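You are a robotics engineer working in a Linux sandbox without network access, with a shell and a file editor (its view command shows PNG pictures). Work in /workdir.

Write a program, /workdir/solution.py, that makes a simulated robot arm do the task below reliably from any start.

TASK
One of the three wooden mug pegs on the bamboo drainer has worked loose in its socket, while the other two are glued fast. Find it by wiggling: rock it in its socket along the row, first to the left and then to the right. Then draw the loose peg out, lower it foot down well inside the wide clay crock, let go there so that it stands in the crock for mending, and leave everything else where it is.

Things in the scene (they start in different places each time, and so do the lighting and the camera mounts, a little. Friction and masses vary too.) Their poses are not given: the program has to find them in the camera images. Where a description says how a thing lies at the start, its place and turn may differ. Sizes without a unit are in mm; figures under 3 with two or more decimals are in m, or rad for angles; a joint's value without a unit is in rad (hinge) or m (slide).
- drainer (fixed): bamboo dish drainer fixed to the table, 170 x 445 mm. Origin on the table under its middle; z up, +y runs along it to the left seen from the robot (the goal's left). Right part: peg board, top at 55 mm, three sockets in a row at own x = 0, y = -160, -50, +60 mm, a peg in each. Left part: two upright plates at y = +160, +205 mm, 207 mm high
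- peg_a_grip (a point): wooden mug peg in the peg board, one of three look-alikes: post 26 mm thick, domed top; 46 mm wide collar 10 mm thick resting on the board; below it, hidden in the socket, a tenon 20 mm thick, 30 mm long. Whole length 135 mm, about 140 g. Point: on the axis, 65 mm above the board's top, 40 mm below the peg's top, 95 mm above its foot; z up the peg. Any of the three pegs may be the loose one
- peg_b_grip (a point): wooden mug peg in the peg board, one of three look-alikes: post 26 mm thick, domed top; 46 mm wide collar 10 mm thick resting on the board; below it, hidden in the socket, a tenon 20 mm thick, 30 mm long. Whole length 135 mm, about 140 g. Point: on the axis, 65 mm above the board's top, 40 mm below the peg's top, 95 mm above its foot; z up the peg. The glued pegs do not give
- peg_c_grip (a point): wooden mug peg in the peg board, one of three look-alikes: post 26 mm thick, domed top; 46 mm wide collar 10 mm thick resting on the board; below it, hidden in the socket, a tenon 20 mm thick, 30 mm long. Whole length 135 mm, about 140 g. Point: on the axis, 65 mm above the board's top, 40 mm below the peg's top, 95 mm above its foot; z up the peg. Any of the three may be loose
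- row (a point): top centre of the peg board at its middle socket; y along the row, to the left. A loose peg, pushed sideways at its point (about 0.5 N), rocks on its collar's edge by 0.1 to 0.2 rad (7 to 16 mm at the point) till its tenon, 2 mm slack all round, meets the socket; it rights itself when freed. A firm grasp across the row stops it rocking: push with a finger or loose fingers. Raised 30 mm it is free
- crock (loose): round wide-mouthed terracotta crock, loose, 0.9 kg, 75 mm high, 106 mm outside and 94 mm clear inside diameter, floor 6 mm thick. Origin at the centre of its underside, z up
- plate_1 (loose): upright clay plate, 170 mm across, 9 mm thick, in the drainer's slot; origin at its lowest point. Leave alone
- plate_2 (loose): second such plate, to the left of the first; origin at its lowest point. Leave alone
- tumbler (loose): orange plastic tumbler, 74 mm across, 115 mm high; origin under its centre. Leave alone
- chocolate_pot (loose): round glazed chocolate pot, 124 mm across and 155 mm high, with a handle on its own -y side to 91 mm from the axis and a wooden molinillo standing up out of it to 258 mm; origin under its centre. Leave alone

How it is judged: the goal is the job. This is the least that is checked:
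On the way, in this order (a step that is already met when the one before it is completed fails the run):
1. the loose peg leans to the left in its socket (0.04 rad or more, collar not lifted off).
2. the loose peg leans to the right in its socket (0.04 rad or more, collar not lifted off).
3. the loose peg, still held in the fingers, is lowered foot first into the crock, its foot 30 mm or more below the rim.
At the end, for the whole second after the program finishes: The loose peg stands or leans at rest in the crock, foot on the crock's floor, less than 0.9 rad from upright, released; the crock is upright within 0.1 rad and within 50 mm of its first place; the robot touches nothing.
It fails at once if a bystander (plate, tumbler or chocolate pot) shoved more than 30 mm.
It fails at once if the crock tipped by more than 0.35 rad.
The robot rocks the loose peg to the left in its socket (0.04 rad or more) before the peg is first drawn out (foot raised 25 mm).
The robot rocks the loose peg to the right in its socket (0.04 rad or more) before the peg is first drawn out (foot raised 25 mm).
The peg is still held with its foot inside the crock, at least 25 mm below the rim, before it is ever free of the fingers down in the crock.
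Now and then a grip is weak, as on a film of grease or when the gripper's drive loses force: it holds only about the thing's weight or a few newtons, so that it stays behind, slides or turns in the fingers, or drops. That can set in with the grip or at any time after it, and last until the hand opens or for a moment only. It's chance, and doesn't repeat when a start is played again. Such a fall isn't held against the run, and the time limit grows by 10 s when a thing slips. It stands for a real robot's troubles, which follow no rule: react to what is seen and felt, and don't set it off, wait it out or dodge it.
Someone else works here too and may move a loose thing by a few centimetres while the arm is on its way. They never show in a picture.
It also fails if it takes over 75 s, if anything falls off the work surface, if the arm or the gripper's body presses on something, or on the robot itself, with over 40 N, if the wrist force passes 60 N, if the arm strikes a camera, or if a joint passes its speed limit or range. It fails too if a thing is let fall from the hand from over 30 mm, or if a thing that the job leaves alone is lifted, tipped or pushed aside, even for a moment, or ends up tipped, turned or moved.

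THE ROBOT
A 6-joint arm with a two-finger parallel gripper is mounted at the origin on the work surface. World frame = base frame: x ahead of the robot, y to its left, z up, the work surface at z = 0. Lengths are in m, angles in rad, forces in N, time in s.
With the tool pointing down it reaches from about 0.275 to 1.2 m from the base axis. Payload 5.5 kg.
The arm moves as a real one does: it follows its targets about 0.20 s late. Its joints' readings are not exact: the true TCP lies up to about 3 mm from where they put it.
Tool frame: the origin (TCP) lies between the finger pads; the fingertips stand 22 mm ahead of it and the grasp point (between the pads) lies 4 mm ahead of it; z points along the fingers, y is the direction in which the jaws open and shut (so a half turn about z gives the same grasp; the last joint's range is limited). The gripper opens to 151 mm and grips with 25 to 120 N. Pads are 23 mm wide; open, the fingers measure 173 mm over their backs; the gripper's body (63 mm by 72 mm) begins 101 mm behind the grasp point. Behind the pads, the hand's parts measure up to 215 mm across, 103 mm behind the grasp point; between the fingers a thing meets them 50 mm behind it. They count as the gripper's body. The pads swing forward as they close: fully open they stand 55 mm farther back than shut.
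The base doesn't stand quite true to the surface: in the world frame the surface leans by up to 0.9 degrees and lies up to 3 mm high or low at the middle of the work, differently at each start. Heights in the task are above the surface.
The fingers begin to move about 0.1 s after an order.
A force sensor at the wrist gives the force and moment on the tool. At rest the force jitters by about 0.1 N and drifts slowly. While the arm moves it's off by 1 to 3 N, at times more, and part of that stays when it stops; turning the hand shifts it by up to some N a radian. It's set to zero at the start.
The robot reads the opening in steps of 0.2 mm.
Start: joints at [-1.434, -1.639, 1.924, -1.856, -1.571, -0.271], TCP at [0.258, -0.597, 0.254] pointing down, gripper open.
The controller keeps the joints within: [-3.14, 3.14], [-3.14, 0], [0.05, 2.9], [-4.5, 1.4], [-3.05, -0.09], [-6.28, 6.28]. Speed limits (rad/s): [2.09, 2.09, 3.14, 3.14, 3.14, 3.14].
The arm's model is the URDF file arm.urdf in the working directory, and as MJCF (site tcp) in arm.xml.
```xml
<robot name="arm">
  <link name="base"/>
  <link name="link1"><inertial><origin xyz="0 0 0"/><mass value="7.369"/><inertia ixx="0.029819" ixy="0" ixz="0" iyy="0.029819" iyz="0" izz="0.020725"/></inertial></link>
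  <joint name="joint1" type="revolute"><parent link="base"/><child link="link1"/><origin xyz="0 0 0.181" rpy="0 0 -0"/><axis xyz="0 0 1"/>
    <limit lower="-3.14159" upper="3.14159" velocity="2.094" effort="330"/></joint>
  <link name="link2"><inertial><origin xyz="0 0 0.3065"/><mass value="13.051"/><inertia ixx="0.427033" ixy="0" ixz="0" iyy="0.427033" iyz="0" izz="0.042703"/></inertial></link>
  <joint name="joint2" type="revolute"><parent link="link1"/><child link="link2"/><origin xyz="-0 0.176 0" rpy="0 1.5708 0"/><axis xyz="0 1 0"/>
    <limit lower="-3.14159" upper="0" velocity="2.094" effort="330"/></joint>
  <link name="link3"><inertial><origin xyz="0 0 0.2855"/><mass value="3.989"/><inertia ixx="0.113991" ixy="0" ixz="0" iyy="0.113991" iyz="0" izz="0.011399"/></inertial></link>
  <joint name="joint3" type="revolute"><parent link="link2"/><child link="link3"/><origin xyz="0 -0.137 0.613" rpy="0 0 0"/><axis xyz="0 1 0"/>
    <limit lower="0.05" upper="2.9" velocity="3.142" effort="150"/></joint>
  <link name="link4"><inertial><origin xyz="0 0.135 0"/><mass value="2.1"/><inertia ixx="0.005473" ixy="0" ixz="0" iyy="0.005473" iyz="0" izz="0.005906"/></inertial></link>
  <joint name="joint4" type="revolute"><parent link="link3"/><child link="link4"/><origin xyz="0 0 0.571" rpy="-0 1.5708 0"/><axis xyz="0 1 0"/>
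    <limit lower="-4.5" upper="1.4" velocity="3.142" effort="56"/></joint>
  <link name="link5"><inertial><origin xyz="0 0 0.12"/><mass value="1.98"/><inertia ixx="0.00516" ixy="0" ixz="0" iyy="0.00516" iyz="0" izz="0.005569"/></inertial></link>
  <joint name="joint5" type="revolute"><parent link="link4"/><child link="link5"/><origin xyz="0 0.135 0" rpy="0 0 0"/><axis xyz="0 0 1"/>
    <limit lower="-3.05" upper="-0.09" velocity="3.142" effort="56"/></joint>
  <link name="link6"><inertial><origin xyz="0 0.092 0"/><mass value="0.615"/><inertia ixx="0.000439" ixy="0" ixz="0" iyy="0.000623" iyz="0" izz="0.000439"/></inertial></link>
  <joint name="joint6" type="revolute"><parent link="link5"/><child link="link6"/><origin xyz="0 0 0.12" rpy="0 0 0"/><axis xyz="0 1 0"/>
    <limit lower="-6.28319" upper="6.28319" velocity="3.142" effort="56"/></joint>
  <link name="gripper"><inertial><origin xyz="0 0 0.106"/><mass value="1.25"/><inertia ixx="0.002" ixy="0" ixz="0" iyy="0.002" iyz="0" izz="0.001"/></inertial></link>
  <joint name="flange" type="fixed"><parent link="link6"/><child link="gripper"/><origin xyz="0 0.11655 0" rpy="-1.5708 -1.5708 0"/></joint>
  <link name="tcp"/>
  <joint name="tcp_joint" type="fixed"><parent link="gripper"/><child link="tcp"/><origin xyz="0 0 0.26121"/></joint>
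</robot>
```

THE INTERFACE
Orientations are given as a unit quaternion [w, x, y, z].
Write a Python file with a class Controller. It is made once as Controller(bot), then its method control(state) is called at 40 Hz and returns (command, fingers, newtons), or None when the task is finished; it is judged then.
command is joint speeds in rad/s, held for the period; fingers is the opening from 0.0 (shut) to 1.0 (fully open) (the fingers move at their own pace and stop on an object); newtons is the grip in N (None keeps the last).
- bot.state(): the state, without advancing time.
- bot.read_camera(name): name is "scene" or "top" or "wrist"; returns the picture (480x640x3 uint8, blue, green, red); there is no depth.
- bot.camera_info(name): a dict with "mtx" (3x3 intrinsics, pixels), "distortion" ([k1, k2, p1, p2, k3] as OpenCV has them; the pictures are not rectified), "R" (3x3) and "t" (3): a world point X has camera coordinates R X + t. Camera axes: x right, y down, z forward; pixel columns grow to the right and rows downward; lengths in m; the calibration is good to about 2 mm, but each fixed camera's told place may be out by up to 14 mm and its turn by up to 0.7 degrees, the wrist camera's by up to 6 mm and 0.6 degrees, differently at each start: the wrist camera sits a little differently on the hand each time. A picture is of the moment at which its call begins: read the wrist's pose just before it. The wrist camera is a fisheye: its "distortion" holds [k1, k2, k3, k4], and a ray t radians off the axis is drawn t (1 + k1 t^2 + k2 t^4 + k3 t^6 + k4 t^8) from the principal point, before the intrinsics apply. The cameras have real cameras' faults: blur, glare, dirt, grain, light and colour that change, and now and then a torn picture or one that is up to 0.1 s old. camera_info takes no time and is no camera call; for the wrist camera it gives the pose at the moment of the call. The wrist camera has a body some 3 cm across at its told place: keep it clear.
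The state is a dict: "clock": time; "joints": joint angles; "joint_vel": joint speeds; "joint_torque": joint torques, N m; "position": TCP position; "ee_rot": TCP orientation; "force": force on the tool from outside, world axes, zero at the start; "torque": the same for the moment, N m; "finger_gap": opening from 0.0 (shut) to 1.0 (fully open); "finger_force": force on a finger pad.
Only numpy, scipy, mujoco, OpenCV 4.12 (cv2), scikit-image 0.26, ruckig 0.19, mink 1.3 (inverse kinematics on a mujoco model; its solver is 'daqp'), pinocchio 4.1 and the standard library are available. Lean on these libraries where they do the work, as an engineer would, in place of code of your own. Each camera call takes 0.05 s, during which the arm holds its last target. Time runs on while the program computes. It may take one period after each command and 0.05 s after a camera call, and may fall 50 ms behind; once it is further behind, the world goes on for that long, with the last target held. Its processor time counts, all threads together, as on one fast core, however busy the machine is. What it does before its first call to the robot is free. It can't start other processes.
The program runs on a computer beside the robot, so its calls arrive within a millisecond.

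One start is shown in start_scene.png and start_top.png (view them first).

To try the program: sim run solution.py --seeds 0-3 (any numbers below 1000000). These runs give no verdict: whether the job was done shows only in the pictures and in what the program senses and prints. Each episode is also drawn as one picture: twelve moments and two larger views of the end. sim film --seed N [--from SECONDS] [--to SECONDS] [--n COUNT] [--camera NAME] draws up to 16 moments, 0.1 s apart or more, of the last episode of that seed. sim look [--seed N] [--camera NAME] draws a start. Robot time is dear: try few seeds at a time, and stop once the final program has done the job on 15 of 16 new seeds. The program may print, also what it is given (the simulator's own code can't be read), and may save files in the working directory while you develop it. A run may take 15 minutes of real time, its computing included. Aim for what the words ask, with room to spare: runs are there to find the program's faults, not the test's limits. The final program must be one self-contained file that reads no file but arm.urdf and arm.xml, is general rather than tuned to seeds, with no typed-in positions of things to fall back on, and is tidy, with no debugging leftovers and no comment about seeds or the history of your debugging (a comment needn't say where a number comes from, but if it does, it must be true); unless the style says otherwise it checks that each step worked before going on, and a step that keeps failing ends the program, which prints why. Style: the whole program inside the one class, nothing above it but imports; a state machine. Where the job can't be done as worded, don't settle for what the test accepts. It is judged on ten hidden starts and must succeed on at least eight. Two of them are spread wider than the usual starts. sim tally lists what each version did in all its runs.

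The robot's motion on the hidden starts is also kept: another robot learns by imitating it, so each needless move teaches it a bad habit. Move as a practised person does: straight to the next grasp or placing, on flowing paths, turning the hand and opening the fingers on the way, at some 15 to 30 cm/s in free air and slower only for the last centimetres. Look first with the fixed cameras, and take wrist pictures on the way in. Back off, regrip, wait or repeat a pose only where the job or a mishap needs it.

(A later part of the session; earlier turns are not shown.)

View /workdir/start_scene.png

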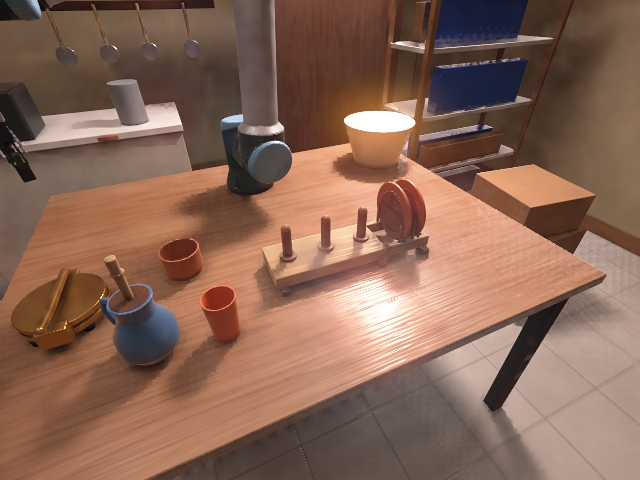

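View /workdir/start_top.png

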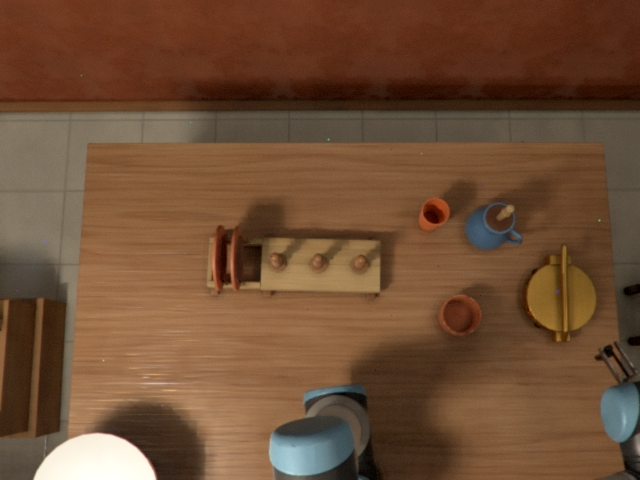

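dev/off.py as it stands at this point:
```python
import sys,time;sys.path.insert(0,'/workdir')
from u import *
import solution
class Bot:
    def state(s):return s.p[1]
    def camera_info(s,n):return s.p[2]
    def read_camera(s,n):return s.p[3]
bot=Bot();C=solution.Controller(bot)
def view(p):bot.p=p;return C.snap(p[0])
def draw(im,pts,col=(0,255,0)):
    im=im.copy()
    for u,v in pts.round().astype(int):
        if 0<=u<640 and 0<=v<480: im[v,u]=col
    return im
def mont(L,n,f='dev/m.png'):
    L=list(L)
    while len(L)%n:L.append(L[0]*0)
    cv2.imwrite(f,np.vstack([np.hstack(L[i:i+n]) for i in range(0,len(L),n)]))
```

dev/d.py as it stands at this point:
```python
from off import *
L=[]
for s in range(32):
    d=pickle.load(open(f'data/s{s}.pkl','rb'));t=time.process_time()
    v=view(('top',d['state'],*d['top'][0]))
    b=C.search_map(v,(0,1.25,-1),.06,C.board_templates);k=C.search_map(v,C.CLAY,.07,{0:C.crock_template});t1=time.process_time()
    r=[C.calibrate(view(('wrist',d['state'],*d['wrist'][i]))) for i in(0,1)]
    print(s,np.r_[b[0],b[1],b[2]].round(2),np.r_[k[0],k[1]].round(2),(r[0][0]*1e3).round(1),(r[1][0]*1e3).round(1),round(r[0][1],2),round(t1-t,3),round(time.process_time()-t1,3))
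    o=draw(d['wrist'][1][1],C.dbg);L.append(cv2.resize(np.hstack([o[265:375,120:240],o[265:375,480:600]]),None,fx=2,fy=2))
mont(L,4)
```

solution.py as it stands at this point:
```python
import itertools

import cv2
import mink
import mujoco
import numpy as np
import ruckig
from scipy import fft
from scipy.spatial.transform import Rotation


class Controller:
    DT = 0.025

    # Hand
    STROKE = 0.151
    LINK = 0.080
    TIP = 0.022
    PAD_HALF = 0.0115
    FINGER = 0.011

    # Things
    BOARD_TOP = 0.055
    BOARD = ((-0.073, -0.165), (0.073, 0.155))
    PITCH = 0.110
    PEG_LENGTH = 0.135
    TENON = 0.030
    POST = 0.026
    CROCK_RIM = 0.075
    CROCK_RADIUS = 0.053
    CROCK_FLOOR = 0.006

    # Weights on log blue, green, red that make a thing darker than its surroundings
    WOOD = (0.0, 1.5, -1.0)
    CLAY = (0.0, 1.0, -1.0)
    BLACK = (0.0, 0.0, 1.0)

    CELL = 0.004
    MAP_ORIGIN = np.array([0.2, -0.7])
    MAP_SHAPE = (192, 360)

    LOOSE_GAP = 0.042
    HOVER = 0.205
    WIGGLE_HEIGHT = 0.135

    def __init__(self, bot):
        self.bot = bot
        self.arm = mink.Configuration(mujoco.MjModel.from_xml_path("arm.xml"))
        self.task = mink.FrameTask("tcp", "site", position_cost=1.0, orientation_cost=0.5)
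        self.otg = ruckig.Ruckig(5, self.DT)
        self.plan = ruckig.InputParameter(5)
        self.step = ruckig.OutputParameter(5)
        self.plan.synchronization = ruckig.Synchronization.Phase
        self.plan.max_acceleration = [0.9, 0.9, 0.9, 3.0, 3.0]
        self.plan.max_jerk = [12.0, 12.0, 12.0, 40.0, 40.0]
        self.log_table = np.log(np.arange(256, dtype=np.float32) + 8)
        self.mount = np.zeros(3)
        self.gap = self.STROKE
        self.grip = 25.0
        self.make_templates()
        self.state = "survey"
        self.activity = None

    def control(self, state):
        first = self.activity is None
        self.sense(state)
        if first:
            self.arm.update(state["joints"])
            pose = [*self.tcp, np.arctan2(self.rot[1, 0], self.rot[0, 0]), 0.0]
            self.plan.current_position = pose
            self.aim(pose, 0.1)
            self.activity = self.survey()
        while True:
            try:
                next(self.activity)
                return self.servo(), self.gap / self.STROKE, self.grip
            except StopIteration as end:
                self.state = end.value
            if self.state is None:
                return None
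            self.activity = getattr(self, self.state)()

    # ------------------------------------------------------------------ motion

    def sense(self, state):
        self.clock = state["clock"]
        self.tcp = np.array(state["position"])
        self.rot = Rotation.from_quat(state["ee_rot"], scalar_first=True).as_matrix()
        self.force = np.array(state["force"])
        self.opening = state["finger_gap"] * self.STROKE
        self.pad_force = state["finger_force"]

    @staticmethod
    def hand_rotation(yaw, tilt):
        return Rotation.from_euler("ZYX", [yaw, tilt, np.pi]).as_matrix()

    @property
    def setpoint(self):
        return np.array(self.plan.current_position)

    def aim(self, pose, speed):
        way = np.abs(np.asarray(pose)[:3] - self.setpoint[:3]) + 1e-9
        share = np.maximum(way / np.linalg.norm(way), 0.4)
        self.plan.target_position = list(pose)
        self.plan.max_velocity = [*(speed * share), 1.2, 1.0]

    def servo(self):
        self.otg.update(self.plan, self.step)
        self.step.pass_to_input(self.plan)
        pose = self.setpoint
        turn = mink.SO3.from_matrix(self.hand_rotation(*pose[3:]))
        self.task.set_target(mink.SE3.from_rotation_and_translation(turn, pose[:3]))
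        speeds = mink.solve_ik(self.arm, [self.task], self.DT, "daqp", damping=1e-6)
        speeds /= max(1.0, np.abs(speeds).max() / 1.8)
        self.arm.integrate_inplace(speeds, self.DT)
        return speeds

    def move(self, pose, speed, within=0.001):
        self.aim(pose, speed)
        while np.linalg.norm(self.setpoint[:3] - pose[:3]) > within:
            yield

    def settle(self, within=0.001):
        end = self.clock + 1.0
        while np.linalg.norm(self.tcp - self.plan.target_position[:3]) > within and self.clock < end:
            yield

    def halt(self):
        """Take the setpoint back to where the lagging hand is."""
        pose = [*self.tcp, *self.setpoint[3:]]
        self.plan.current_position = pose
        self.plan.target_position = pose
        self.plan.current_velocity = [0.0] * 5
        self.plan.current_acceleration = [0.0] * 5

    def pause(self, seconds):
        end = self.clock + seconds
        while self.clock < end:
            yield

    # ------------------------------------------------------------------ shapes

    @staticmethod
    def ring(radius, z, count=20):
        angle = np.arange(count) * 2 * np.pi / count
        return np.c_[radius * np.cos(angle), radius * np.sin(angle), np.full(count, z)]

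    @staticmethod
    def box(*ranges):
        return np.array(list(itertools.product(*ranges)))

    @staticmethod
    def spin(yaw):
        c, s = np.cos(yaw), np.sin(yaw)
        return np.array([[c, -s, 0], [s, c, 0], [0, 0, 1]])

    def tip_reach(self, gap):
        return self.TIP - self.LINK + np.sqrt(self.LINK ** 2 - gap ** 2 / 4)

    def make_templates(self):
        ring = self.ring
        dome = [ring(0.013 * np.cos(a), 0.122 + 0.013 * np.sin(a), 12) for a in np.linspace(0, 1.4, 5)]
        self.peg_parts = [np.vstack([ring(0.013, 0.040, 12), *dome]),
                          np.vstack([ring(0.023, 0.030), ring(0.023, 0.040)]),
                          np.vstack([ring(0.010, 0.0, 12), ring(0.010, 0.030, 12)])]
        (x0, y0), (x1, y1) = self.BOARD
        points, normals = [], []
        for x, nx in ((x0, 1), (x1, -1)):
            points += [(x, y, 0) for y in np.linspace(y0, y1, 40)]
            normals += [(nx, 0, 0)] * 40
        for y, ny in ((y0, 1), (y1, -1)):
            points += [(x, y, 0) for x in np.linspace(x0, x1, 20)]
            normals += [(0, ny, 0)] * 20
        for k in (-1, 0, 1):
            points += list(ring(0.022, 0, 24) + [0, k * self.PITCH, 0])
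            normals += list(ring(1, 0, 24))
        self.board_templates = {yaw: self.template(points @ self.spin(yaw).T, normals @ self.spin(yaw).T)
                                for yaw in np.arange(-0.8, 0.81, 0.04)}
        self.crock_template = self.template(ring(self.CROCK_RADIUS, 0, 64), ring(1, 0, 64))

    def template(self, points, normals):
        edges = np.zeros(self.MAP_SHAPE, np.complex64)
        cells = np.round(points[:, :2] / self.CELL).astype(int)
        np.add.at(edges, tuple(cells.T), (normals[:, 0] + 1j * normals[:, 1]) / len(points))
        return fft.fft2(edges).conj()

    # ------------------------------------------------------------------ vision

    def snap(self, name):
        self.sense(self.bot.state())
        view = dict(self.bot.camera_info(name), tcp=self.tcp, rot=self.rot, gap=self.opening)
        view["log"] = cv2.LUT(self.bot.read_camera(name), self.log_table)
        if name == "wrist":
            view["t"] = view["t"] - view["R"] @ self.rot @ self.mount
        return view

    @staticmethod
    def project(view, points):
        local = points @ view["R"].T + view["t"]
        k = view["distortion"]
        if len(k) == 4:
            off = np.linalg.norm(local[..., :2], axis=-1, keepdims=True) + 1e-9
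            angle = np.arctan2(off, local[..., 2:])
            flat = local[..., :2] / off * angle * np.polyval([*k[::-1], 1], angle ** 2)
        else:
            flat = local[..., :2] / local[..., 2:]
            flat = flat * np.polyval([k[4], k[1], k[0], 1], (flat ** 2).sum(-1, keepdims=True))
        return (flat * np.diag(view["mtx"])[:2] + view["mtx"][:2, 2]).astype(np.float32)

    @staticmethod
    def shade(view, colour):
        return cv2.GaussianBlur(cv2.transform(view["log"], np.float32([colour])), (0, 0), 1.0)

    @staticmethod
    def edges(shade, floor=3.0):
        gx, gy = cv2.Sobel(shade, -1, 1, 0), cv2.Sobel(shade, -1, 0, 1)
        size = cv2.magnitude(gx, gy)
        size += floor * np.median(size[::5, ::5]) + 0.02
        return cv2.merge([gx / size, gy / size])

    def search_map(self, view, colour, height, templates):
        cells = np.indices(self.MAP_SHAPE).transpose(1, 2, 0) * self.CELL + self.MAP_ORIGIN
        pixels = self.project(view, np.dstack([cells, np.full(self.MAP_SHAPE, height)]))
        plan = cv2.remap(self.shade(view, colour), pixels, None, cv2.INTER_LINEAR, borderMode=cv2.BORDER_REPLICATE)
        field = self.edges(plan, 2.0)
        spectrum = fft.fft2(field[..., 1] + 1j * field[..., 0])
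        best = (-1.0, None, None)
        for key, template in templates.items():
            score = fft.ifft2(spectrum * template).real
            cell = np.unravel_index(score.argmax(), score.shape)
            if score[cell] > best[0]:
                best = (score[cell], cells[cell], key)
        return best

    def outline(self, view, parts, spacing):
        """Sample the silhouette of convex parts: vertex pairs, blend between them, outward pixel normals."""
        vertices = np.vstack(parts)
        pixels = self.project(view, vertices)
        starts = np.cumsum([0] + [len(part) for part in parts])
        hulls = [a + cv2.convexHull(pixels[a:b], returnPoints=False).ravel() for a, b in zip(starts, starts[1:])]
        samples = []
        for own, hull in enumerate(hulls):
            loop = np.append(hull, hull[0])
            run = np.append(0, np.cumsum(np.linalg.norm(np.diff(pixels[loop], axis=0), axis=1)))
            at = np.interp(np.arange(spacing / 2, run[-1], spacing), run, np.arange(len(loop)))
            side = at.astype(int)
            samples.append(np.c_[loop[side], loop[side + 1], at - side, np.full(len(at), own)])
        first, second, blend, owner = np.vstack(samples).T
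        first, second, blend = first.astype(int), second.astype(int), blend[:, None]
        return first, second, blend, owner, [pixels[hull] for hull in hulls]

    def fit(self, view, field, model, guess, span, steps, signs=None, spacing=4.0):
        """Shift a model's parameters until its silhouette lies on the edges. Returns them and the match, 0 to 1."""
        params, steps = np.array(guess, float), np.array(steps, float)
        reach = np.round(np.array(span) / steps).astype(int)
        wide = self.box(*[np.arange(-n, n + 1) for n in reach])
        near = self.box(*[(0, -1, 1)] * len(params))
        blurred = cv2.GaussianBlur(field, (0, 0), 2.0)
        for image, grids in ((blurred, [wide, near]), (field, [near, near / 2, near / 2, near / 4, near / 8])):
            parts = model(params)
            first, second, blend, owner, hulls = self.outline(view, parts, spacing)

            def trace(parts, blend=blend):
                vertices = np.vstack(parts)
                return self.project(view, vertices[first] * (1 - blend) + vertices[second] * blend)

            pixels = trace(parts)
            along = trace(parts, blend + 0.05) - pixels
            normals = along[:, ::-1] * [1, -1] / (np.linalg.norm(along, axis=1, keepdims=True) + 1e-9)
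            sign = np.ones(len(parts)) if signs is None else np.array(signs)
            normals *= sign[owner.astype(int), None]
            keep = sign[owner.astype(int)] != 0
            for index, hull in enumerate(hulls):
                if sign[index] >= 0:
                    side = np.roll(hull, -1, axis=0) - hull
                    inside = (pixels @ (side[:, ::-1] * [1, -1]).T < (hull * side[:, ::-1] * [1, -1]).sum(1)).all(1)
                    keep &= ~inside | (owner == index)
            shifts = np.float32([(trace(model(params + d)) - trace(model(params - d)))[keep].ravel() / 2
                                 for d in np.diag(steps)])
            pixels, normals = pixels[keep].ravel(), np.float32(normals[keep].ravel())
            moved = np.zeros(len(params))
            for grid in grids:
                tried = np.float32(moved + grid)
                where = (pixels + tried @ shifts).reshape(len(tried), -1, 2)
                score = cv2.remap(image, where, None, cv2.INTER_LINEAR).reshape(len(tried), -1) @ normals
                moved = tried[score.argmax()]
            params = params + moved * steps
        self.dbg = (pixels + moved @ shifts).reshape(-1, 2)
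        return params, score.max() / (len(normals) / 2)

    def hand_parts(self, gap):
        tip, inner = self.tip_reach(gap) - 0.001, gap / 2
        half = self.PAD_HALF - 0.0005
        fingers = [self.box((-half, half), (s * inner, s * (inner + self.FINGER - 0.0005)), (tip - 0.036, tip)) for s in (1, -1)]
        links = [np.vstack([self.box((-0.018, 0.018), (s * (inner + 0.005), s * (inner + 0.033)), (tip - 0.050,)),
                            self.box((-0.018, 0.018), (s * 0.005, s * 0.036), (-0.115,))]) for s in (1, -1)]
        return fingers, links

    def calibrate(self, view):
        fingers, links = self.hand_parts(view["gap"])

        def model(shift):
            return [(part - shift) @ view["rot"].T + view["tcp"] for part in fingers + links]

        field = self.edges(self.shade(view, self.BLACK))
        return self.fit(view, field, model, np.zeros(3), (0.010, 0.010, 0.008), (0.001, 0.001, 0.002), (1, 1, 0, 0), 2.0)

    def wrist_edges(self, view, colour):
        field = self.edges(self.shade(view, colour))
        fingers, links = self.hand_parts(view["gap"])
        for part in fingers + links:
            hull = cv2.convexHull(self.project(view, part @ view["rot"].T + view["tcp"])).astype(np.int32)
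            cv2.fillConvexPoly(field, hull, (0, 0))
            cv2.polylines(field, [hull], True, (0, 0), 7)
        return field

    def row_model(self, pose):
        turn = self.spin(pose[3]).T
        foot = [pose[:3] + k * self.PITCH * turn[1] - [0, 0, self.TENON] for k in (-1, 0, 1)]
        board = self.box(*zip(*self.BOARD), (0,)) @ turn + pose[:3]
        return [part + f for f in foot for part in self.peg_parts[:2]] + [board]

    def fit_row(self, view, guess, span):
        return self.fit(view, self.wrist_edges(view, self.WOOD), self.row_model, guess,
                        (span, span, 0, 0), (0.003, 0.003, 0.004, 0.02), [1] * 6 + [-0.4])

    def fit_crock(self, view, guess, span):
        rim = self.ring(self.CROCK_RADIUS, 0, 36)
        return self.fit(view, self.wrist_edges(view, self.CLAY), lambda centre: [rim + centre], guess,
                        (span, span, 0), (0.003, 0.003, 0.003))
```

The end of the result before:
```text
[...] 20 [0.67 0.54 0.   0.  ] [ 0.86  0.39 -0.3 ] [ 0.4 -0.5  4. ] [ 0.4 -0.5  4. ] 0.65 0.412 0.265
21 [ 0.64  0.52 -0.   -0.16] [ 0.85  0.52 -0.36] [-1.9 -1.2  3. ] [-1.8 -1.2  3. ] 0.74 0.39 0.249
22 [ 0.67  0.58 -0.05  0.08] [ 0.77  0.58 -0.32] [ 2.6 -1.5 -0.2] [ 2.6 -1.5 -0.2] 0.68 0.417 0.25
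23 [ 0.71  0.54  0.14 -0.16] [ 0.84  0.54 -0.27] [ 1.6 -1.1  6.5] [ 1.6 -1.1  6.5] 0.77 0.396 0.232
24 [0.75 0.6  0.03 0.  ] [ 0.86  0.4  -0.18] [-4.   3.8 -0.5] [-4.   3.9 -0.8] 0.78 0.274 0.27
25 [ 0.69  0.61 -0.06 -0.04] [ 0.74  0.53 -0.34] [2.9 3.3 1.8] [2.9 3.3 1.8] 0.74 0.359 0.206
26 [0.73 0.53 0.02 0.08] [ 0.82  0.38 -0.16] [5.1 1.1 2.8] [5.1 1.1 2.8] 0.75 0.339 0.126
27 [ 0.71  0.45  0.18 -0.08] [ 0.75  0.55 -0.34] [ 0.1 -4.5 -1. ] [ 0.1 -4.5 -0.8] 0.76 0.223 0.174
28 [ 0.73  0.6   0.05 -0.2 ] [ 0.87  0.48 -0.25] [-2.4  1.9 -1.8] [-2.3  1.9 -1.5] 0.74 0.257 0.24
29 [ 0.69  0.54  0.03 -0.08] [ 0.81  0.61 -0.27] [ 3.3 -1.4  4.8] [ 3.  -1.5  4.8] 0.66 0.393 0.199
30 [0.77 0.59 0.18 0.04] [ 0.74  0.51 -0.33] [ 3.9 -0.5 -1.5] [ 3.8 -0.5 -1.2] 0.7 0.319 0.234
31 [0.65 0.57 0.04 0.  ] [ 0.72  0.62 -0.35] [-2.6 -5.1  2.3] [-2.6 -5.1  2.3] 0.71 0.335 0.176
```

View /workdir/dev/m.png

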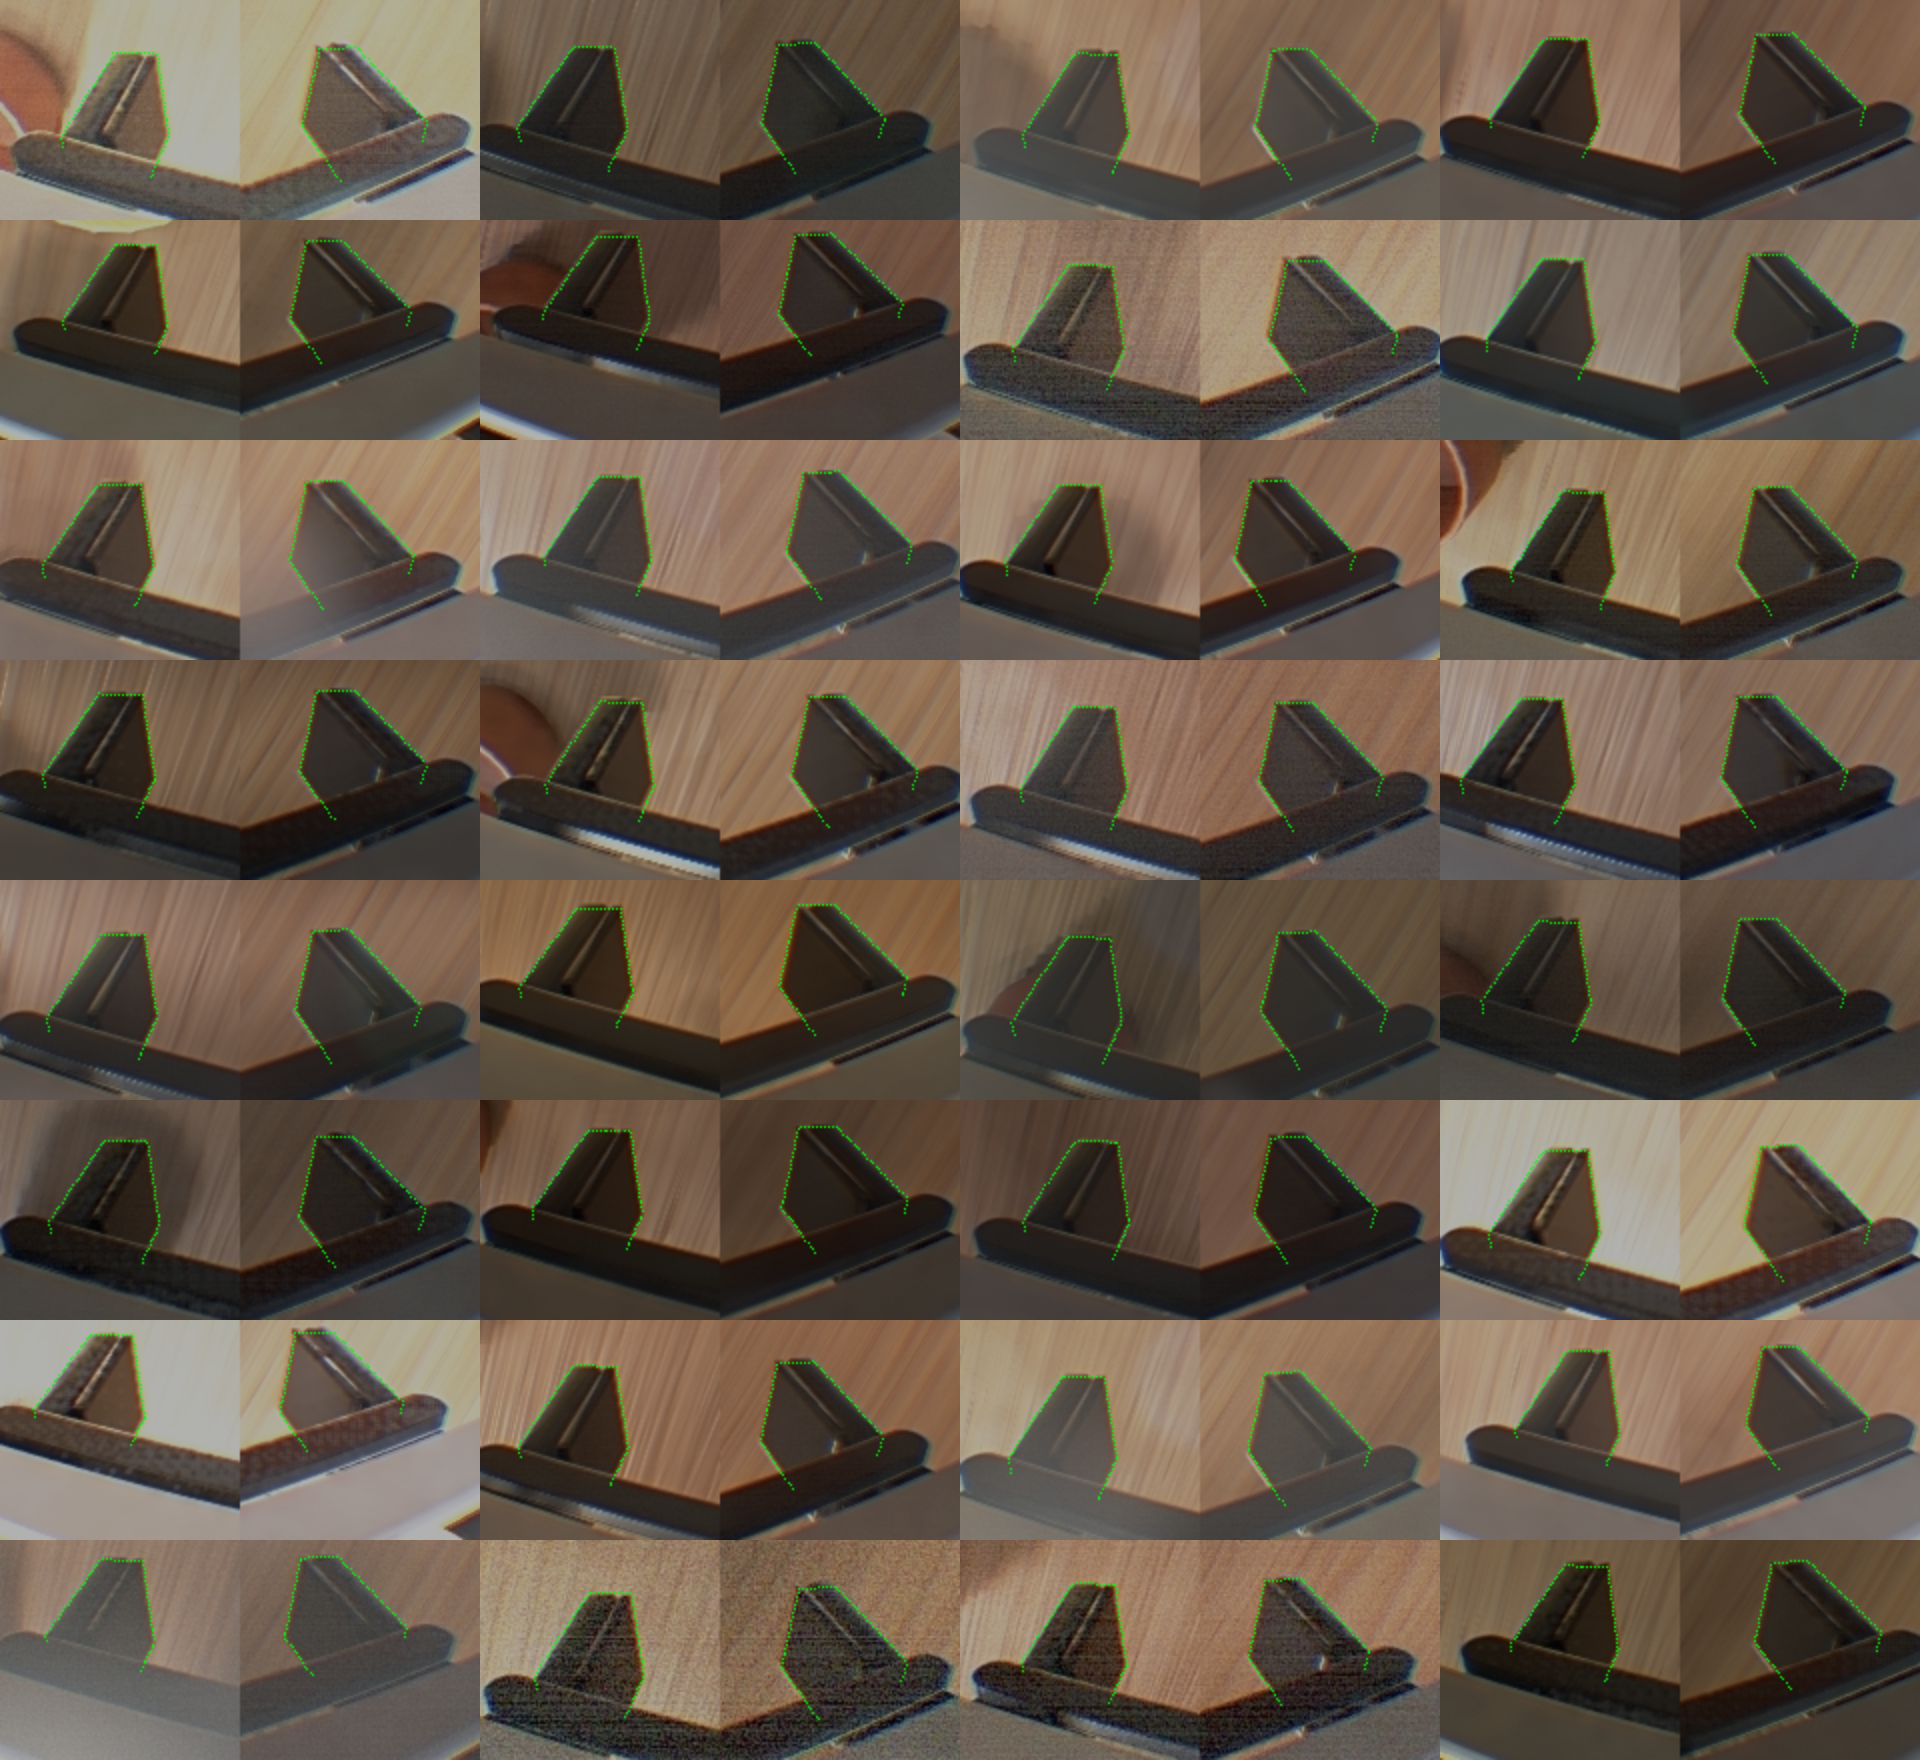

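```bash
cd /workdir; python - <<'E'
s=open('solution.py').read()
s=s.replace("        self.bot = bot\n","        self.bot = bot\n        cv2.setNumThreads(1)\n")
s=s.replace("LINK = 0.080","LINK = 0.0793")
s=s.replace("half = self.PAD_HALF - 0.0005","half = self.PAD_HALF - 0.001")
open('solution.py','w').write(s)
E
cat > dev/d.py <<'E'
from off import *
L=[]
print(np.mean([C.calibrate(view(('wrist',d['state'],*d['wrist'][0])))[0] for d in (pickle.load(open(f'data/s{s}.pkl','rb')) for s in range(32))],0))
for s in range(4):
    d=pickle.load(open(f'data/e{s}.pkl','rb'));W=[p for p in d['pics'] if p[0]=='wrist']
    C.mount=np.zeros(3);t=time.process_time();C.mount=C.calibrate(view(W[0]))[0];print('mount',C.mount,time.process_time()-t,C.calibrate(view(W[5]))[0]);b=d['b'];k=d['k'];print(b,k)
    for i,w in enumerate(W[5:]):
        t=time.process_time();v=view(w)
        if i<len(W)-5-4: p,sc=C.fit_row(v,[b[1],b[2],.055,b[3]],.04)
        else: p,sc=C.fit_crock(v,[k[1],k[2],.075],.06)
        print(i,w[1]['position'].round(3),(p*1e3).round(1),round(sc,2),round(time.process_time()-t,3))
        if i in(2,8,len(W)-5-2):L.append(draw(w[3],C.dbg))
mont(L,3)
E
export OMP_NUM_THREADS=1 OPENBLAS_NUM_THREADS=1; python dev/d.py
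```

View /workdir/dev/m.png

```text
[ 0.0008 -0.0003  0.0007]
mount [ 0.0034 -0.0023  0.0018] 0.03904101399999993 [-0.0004  0.0004 -0.0008]
(np.float32(0.7228148), np.float64(0.524), np.float64(0.09200000000000008), np.float64(-0.1999999999999995)) (np.float32(0.8208014), np.float64(0.46), np.float64(-0.33599999999999997), np.float32(0.6170387))
0 [ 0.384 -0.299  0.262] [ 515.    97.6   47.  -210. ] 0.32 0.026
1 [ 0.419 -0.215  0.265] [ 513.9   95.8   46.5 -205. ] 0.39 0.03
2 [ 0.455 -0.131  0.267] [ 513.9   92.8   48.5 -205. ] 0.41 0.036
3 [ 0.488 -0.052  0.269] [ 514.2   91.3   50.5 -205. ] 0.4 0.035
4 [ 0.502 -0.017  0.27 ] [ 514.6   90.5   52.  -207.5] 0.39 0.033
5 [ 0.502 -0.016  0.26 ] [ 514.6   90.5   52.5 -205. ] 0.4 0.026
6 [ 0.502 -0.016  0.241] [ 514.6   90.1   53.5 -205. ] 0.39 0.031
7 [ 0.502 -0.016  0.221] [ 514.6   90.1   54.5 -205. ] 0.4 0.034
8 [ 0.502 -0.016  0.2  ] [ 515.    89.4   54.5 -205. ] 0.39 0.032
9 [0.524 0.092 0.2  ] [ 515.4   89.    53.5 -202.5] 0.35 0.036
10 [0.524 0.089 0.2  ] [ 515.4   89.    53.5 -202.5] 0.35 0.04
11 [0.517 0.043 0.202] [ 515.4   89.    54.5 -205. ] 0.33 0.03
12 [ 0.505 -0.038  0.206] [ 513.9   80.8   55.5 -202.5] 0.38 0.032
13 [ 0.493 -0.122  0.21 ] [ 464.5 -295.1   67.5] 0.43 0.017
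14 [ 0.48  -0.206  0.214] [ 462.3 -303.    70.9] 0.38 0.017
15 [ 0.468 -0.288  0.218] [ 464.1 -332.6   84.4] 0.41 0.019
16 [ 0.46  -0.336  0.22 ] [ 461.9 -336.    81.4] 0.4 0.021
mount [0.0025 0.0034 0.0008] 0.030049977000000005 [-0.0001  0.0001  0.0003]
(np.float32(0.792601), np.float64(0.632), np.float64(0.17200000000000004), np.float64(0.20000000000000084)) (np.float32(0.8537447), np.float64(0.56), np.float64(-0.24799999999999994), np.float32(0.5980681))
0 [ 0.437 -0.299  0.261] [634.2 147.3  55.5 207.5] 0.09 0.042
1 [ 0.488 -0.215  0.263] [641.8 158.1  42.  230. ] 0.25 0.042
2 [ 0.538 -0.131  0.265] [643.6 155.9  44.5 207.5] 0.38 0.04
3 [ 0.588 -0.047  0.268] [643.2 153.6  44.5 212.5] 0.38 0.042
4 [0.635 0.031 0.269] [642.9 151.   44.  202.5] 0.33 0.042
5 [0.653 0.062 0.27 ] [643.2 148.8  48.  202.5] 0.37 0.041
6 [0.654 0.064 0.26 ] [643.2 148.8  48.  205. ] 0.37 0.041
7 [0.654 0.064 0.241] [643.2 148.8  48.  205. ] 0.36 0.042
8 [0.654 0.064 0.221] [643.6 148.8  48.5 205. ] 0.37 0.042
9 [0.654 0.064 0.2  ] [643.6 148.8  49.5 205. ] 0.35 0.043
10 [0.632 0.172 0.2  ] [644.8 148.8  49.5 205. ] 0.31 0.042
11 [0.631 0.169 0.2  ] [644.4 148.8  48.5 205. ] 0.31 0.029
12 [0.624 0.123 0.202] [642.5 148.4  43.5 205. ] 0.29 0.028
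13 [0.61  0.042 0.206] [642.5 147.6  43.  205. ] 0.3 0.027
14 [ 0.596 -0.042  0.21 ] [ 580.2 -280.2   73.1] 0.59 0.014
15 [ 0.581 -0.126  0.214] [ 578.8 -281.4   70.9] 0.46 0.017
16 [ 0.568 -0.207  0.218] [ 581.8 -272.8   82.1] 0.46 0.018
17 [ 0.56  -0.248  0.22 ] [ 583.6 -272.    75.4] 0.54 0.019
mount [ 0.0046 -0.0016  0.    ] 0.030082199999999837 [ 0.     -0.0003 -0.0013]
(np.float32(0.61020756), np.float64(0.632), np.float64(0.10400000000000009), np.float64(-0.15999999999999948)) (np.float32(0.7168948), np.float64(0.47200000000000003), np.float64(-0.21999999999999997), np.float32(0.5150119))
0 [ 0.438 -0.299  0.262] [ 615.1  104.8   41.5 -180. ] 0.29 0.026
1 [ 0.489 -0.215  0.264] [ 614.8  103.3   41.5 -182.5] 0.33 0.027
2 [ 0.539 -0.131  0.267] [ 613.6  102.5   41.5 -180. ] 0.36 0.026
3 [ 0.588 -0.05   0.269] [ 614.   100.3   45.  -180. ] 0.3 0.025
4 [ 0.613 -0.007  0.27 ] [ 614.4   99.1   48.  -180. ] 0.36 0.028
5 [ 0.615 -0.005  0.26 ] [ 614.4   98.8   48.5 -180. ] 0.36 0.029
6 [ 0.615 -0.005  0.241] [ 614.4   99.1   48.5 -180. ] 0.36 0.026
7 [ 0.615 -0.005  0.221] [ 614.8   98.8   49.  -180. ] 0.35 0.029
8 [ 0.614 -0.005  0.2  ] [ 614.8   99.1   49.5 -180. ] 0.35 0.033
9 [0.632 0.104 0.2  ] [ 615.1   98.8   51.  -177.5] 0.32 0.029
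10 [0.631 0.101 0.2  ] [ 614.8   98.8   50.5 -177.5] 0.33 0.028
11 [0.608 0.055 0.203] [ 613.6   98.8   48.5 -180. ] 0.27 0.031
12 [ 0.568 -0.027  0.208] [ 457.8 -218.1   71.6] 0.62 0.016
13 [ 0.527 -0.111  0.213] [ 476.5 -202.    79.9] 0.29 0.014
14 [ 0.488 -0.189  0.218] [ 461.5 -217.7   66.4] 0.55 0.014
15 [ 0.472 -0.22   0.22 ] [ 463.  -214.7   79.5] 0.55 0.017
mount [-0.0005 -0.0006  0.0023] 0.049662571999999905 [ 0.0005  0.0001 -0.0015]
(np.float32(0.7968497), np.float64(0.5960000000000001), np.float64(0.09200000000000008), np.float64(0.0400000000000007)) (np.float32(0.8298698), np.float64(0.504), np.float64(-0.25999999999999995), np.float32(0.60641694))
0 [ 0.435 -0.299  0.262] [596.8 114.1  43.5  30. ] 0.26 0.046
1 [ 0.485 -0.215  0.265] [594.1 113.4  41.5  47.5] 0.35 0.052
2 [ 0.534 -0.131  0.267] [593.8 110.8  41.5  40. ] 0.36 0.049
3 [ 0.581 -0.052  0.269] [593.  107.8  42.   42.5] 0.34 0.052
4 [ 0.6   -0.019  0.27 ] [592.2 105.5  41.5  42.5] 0.33 0.049
5 [ 0.601 -0.018  0.26 ] [592.2 105.5  41.5  40. ] 0.32 0.05
6 [ 0.6   -0.018  0.241] [592.6 105.5  42.   37.5] 0.31 0.053
7 [ 0.601 -0.018  0.221] [593.4 105.9  41.5  40. ] 0.29 0.052
8 [ 0.6   -0.018  0.2  ] [593.  104.8  41.5  32.5] 0.29 0.051
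9 [0.596 0.092 0.2  ] [593.8 103.6  43.   35. ] 0.27 0.05
10 [0.595 0.089 0.2  ] [593.8 103.6  43.5  37.5] 0.27 0.056
11 [0.584 0.043 0.203] [591.5  96.1  45.5  40. ] 0.26 0.06
12 [ 0.563 -0.038  0.207] [ 502.9 -243.9   67.9] 0.63 0.034
13 [ 0.541 -0.122  0.212] [ 517.5 -224.4   82.1] 0.29 0.031
14 [ 0.519 -0.205  0.217] [ 507.  -239.7   74.2] 0.52 0.031
15 [ 0.504 -0.26   0.22 ] [ 507.4 -239.    78.4] 0.52 0.029
```

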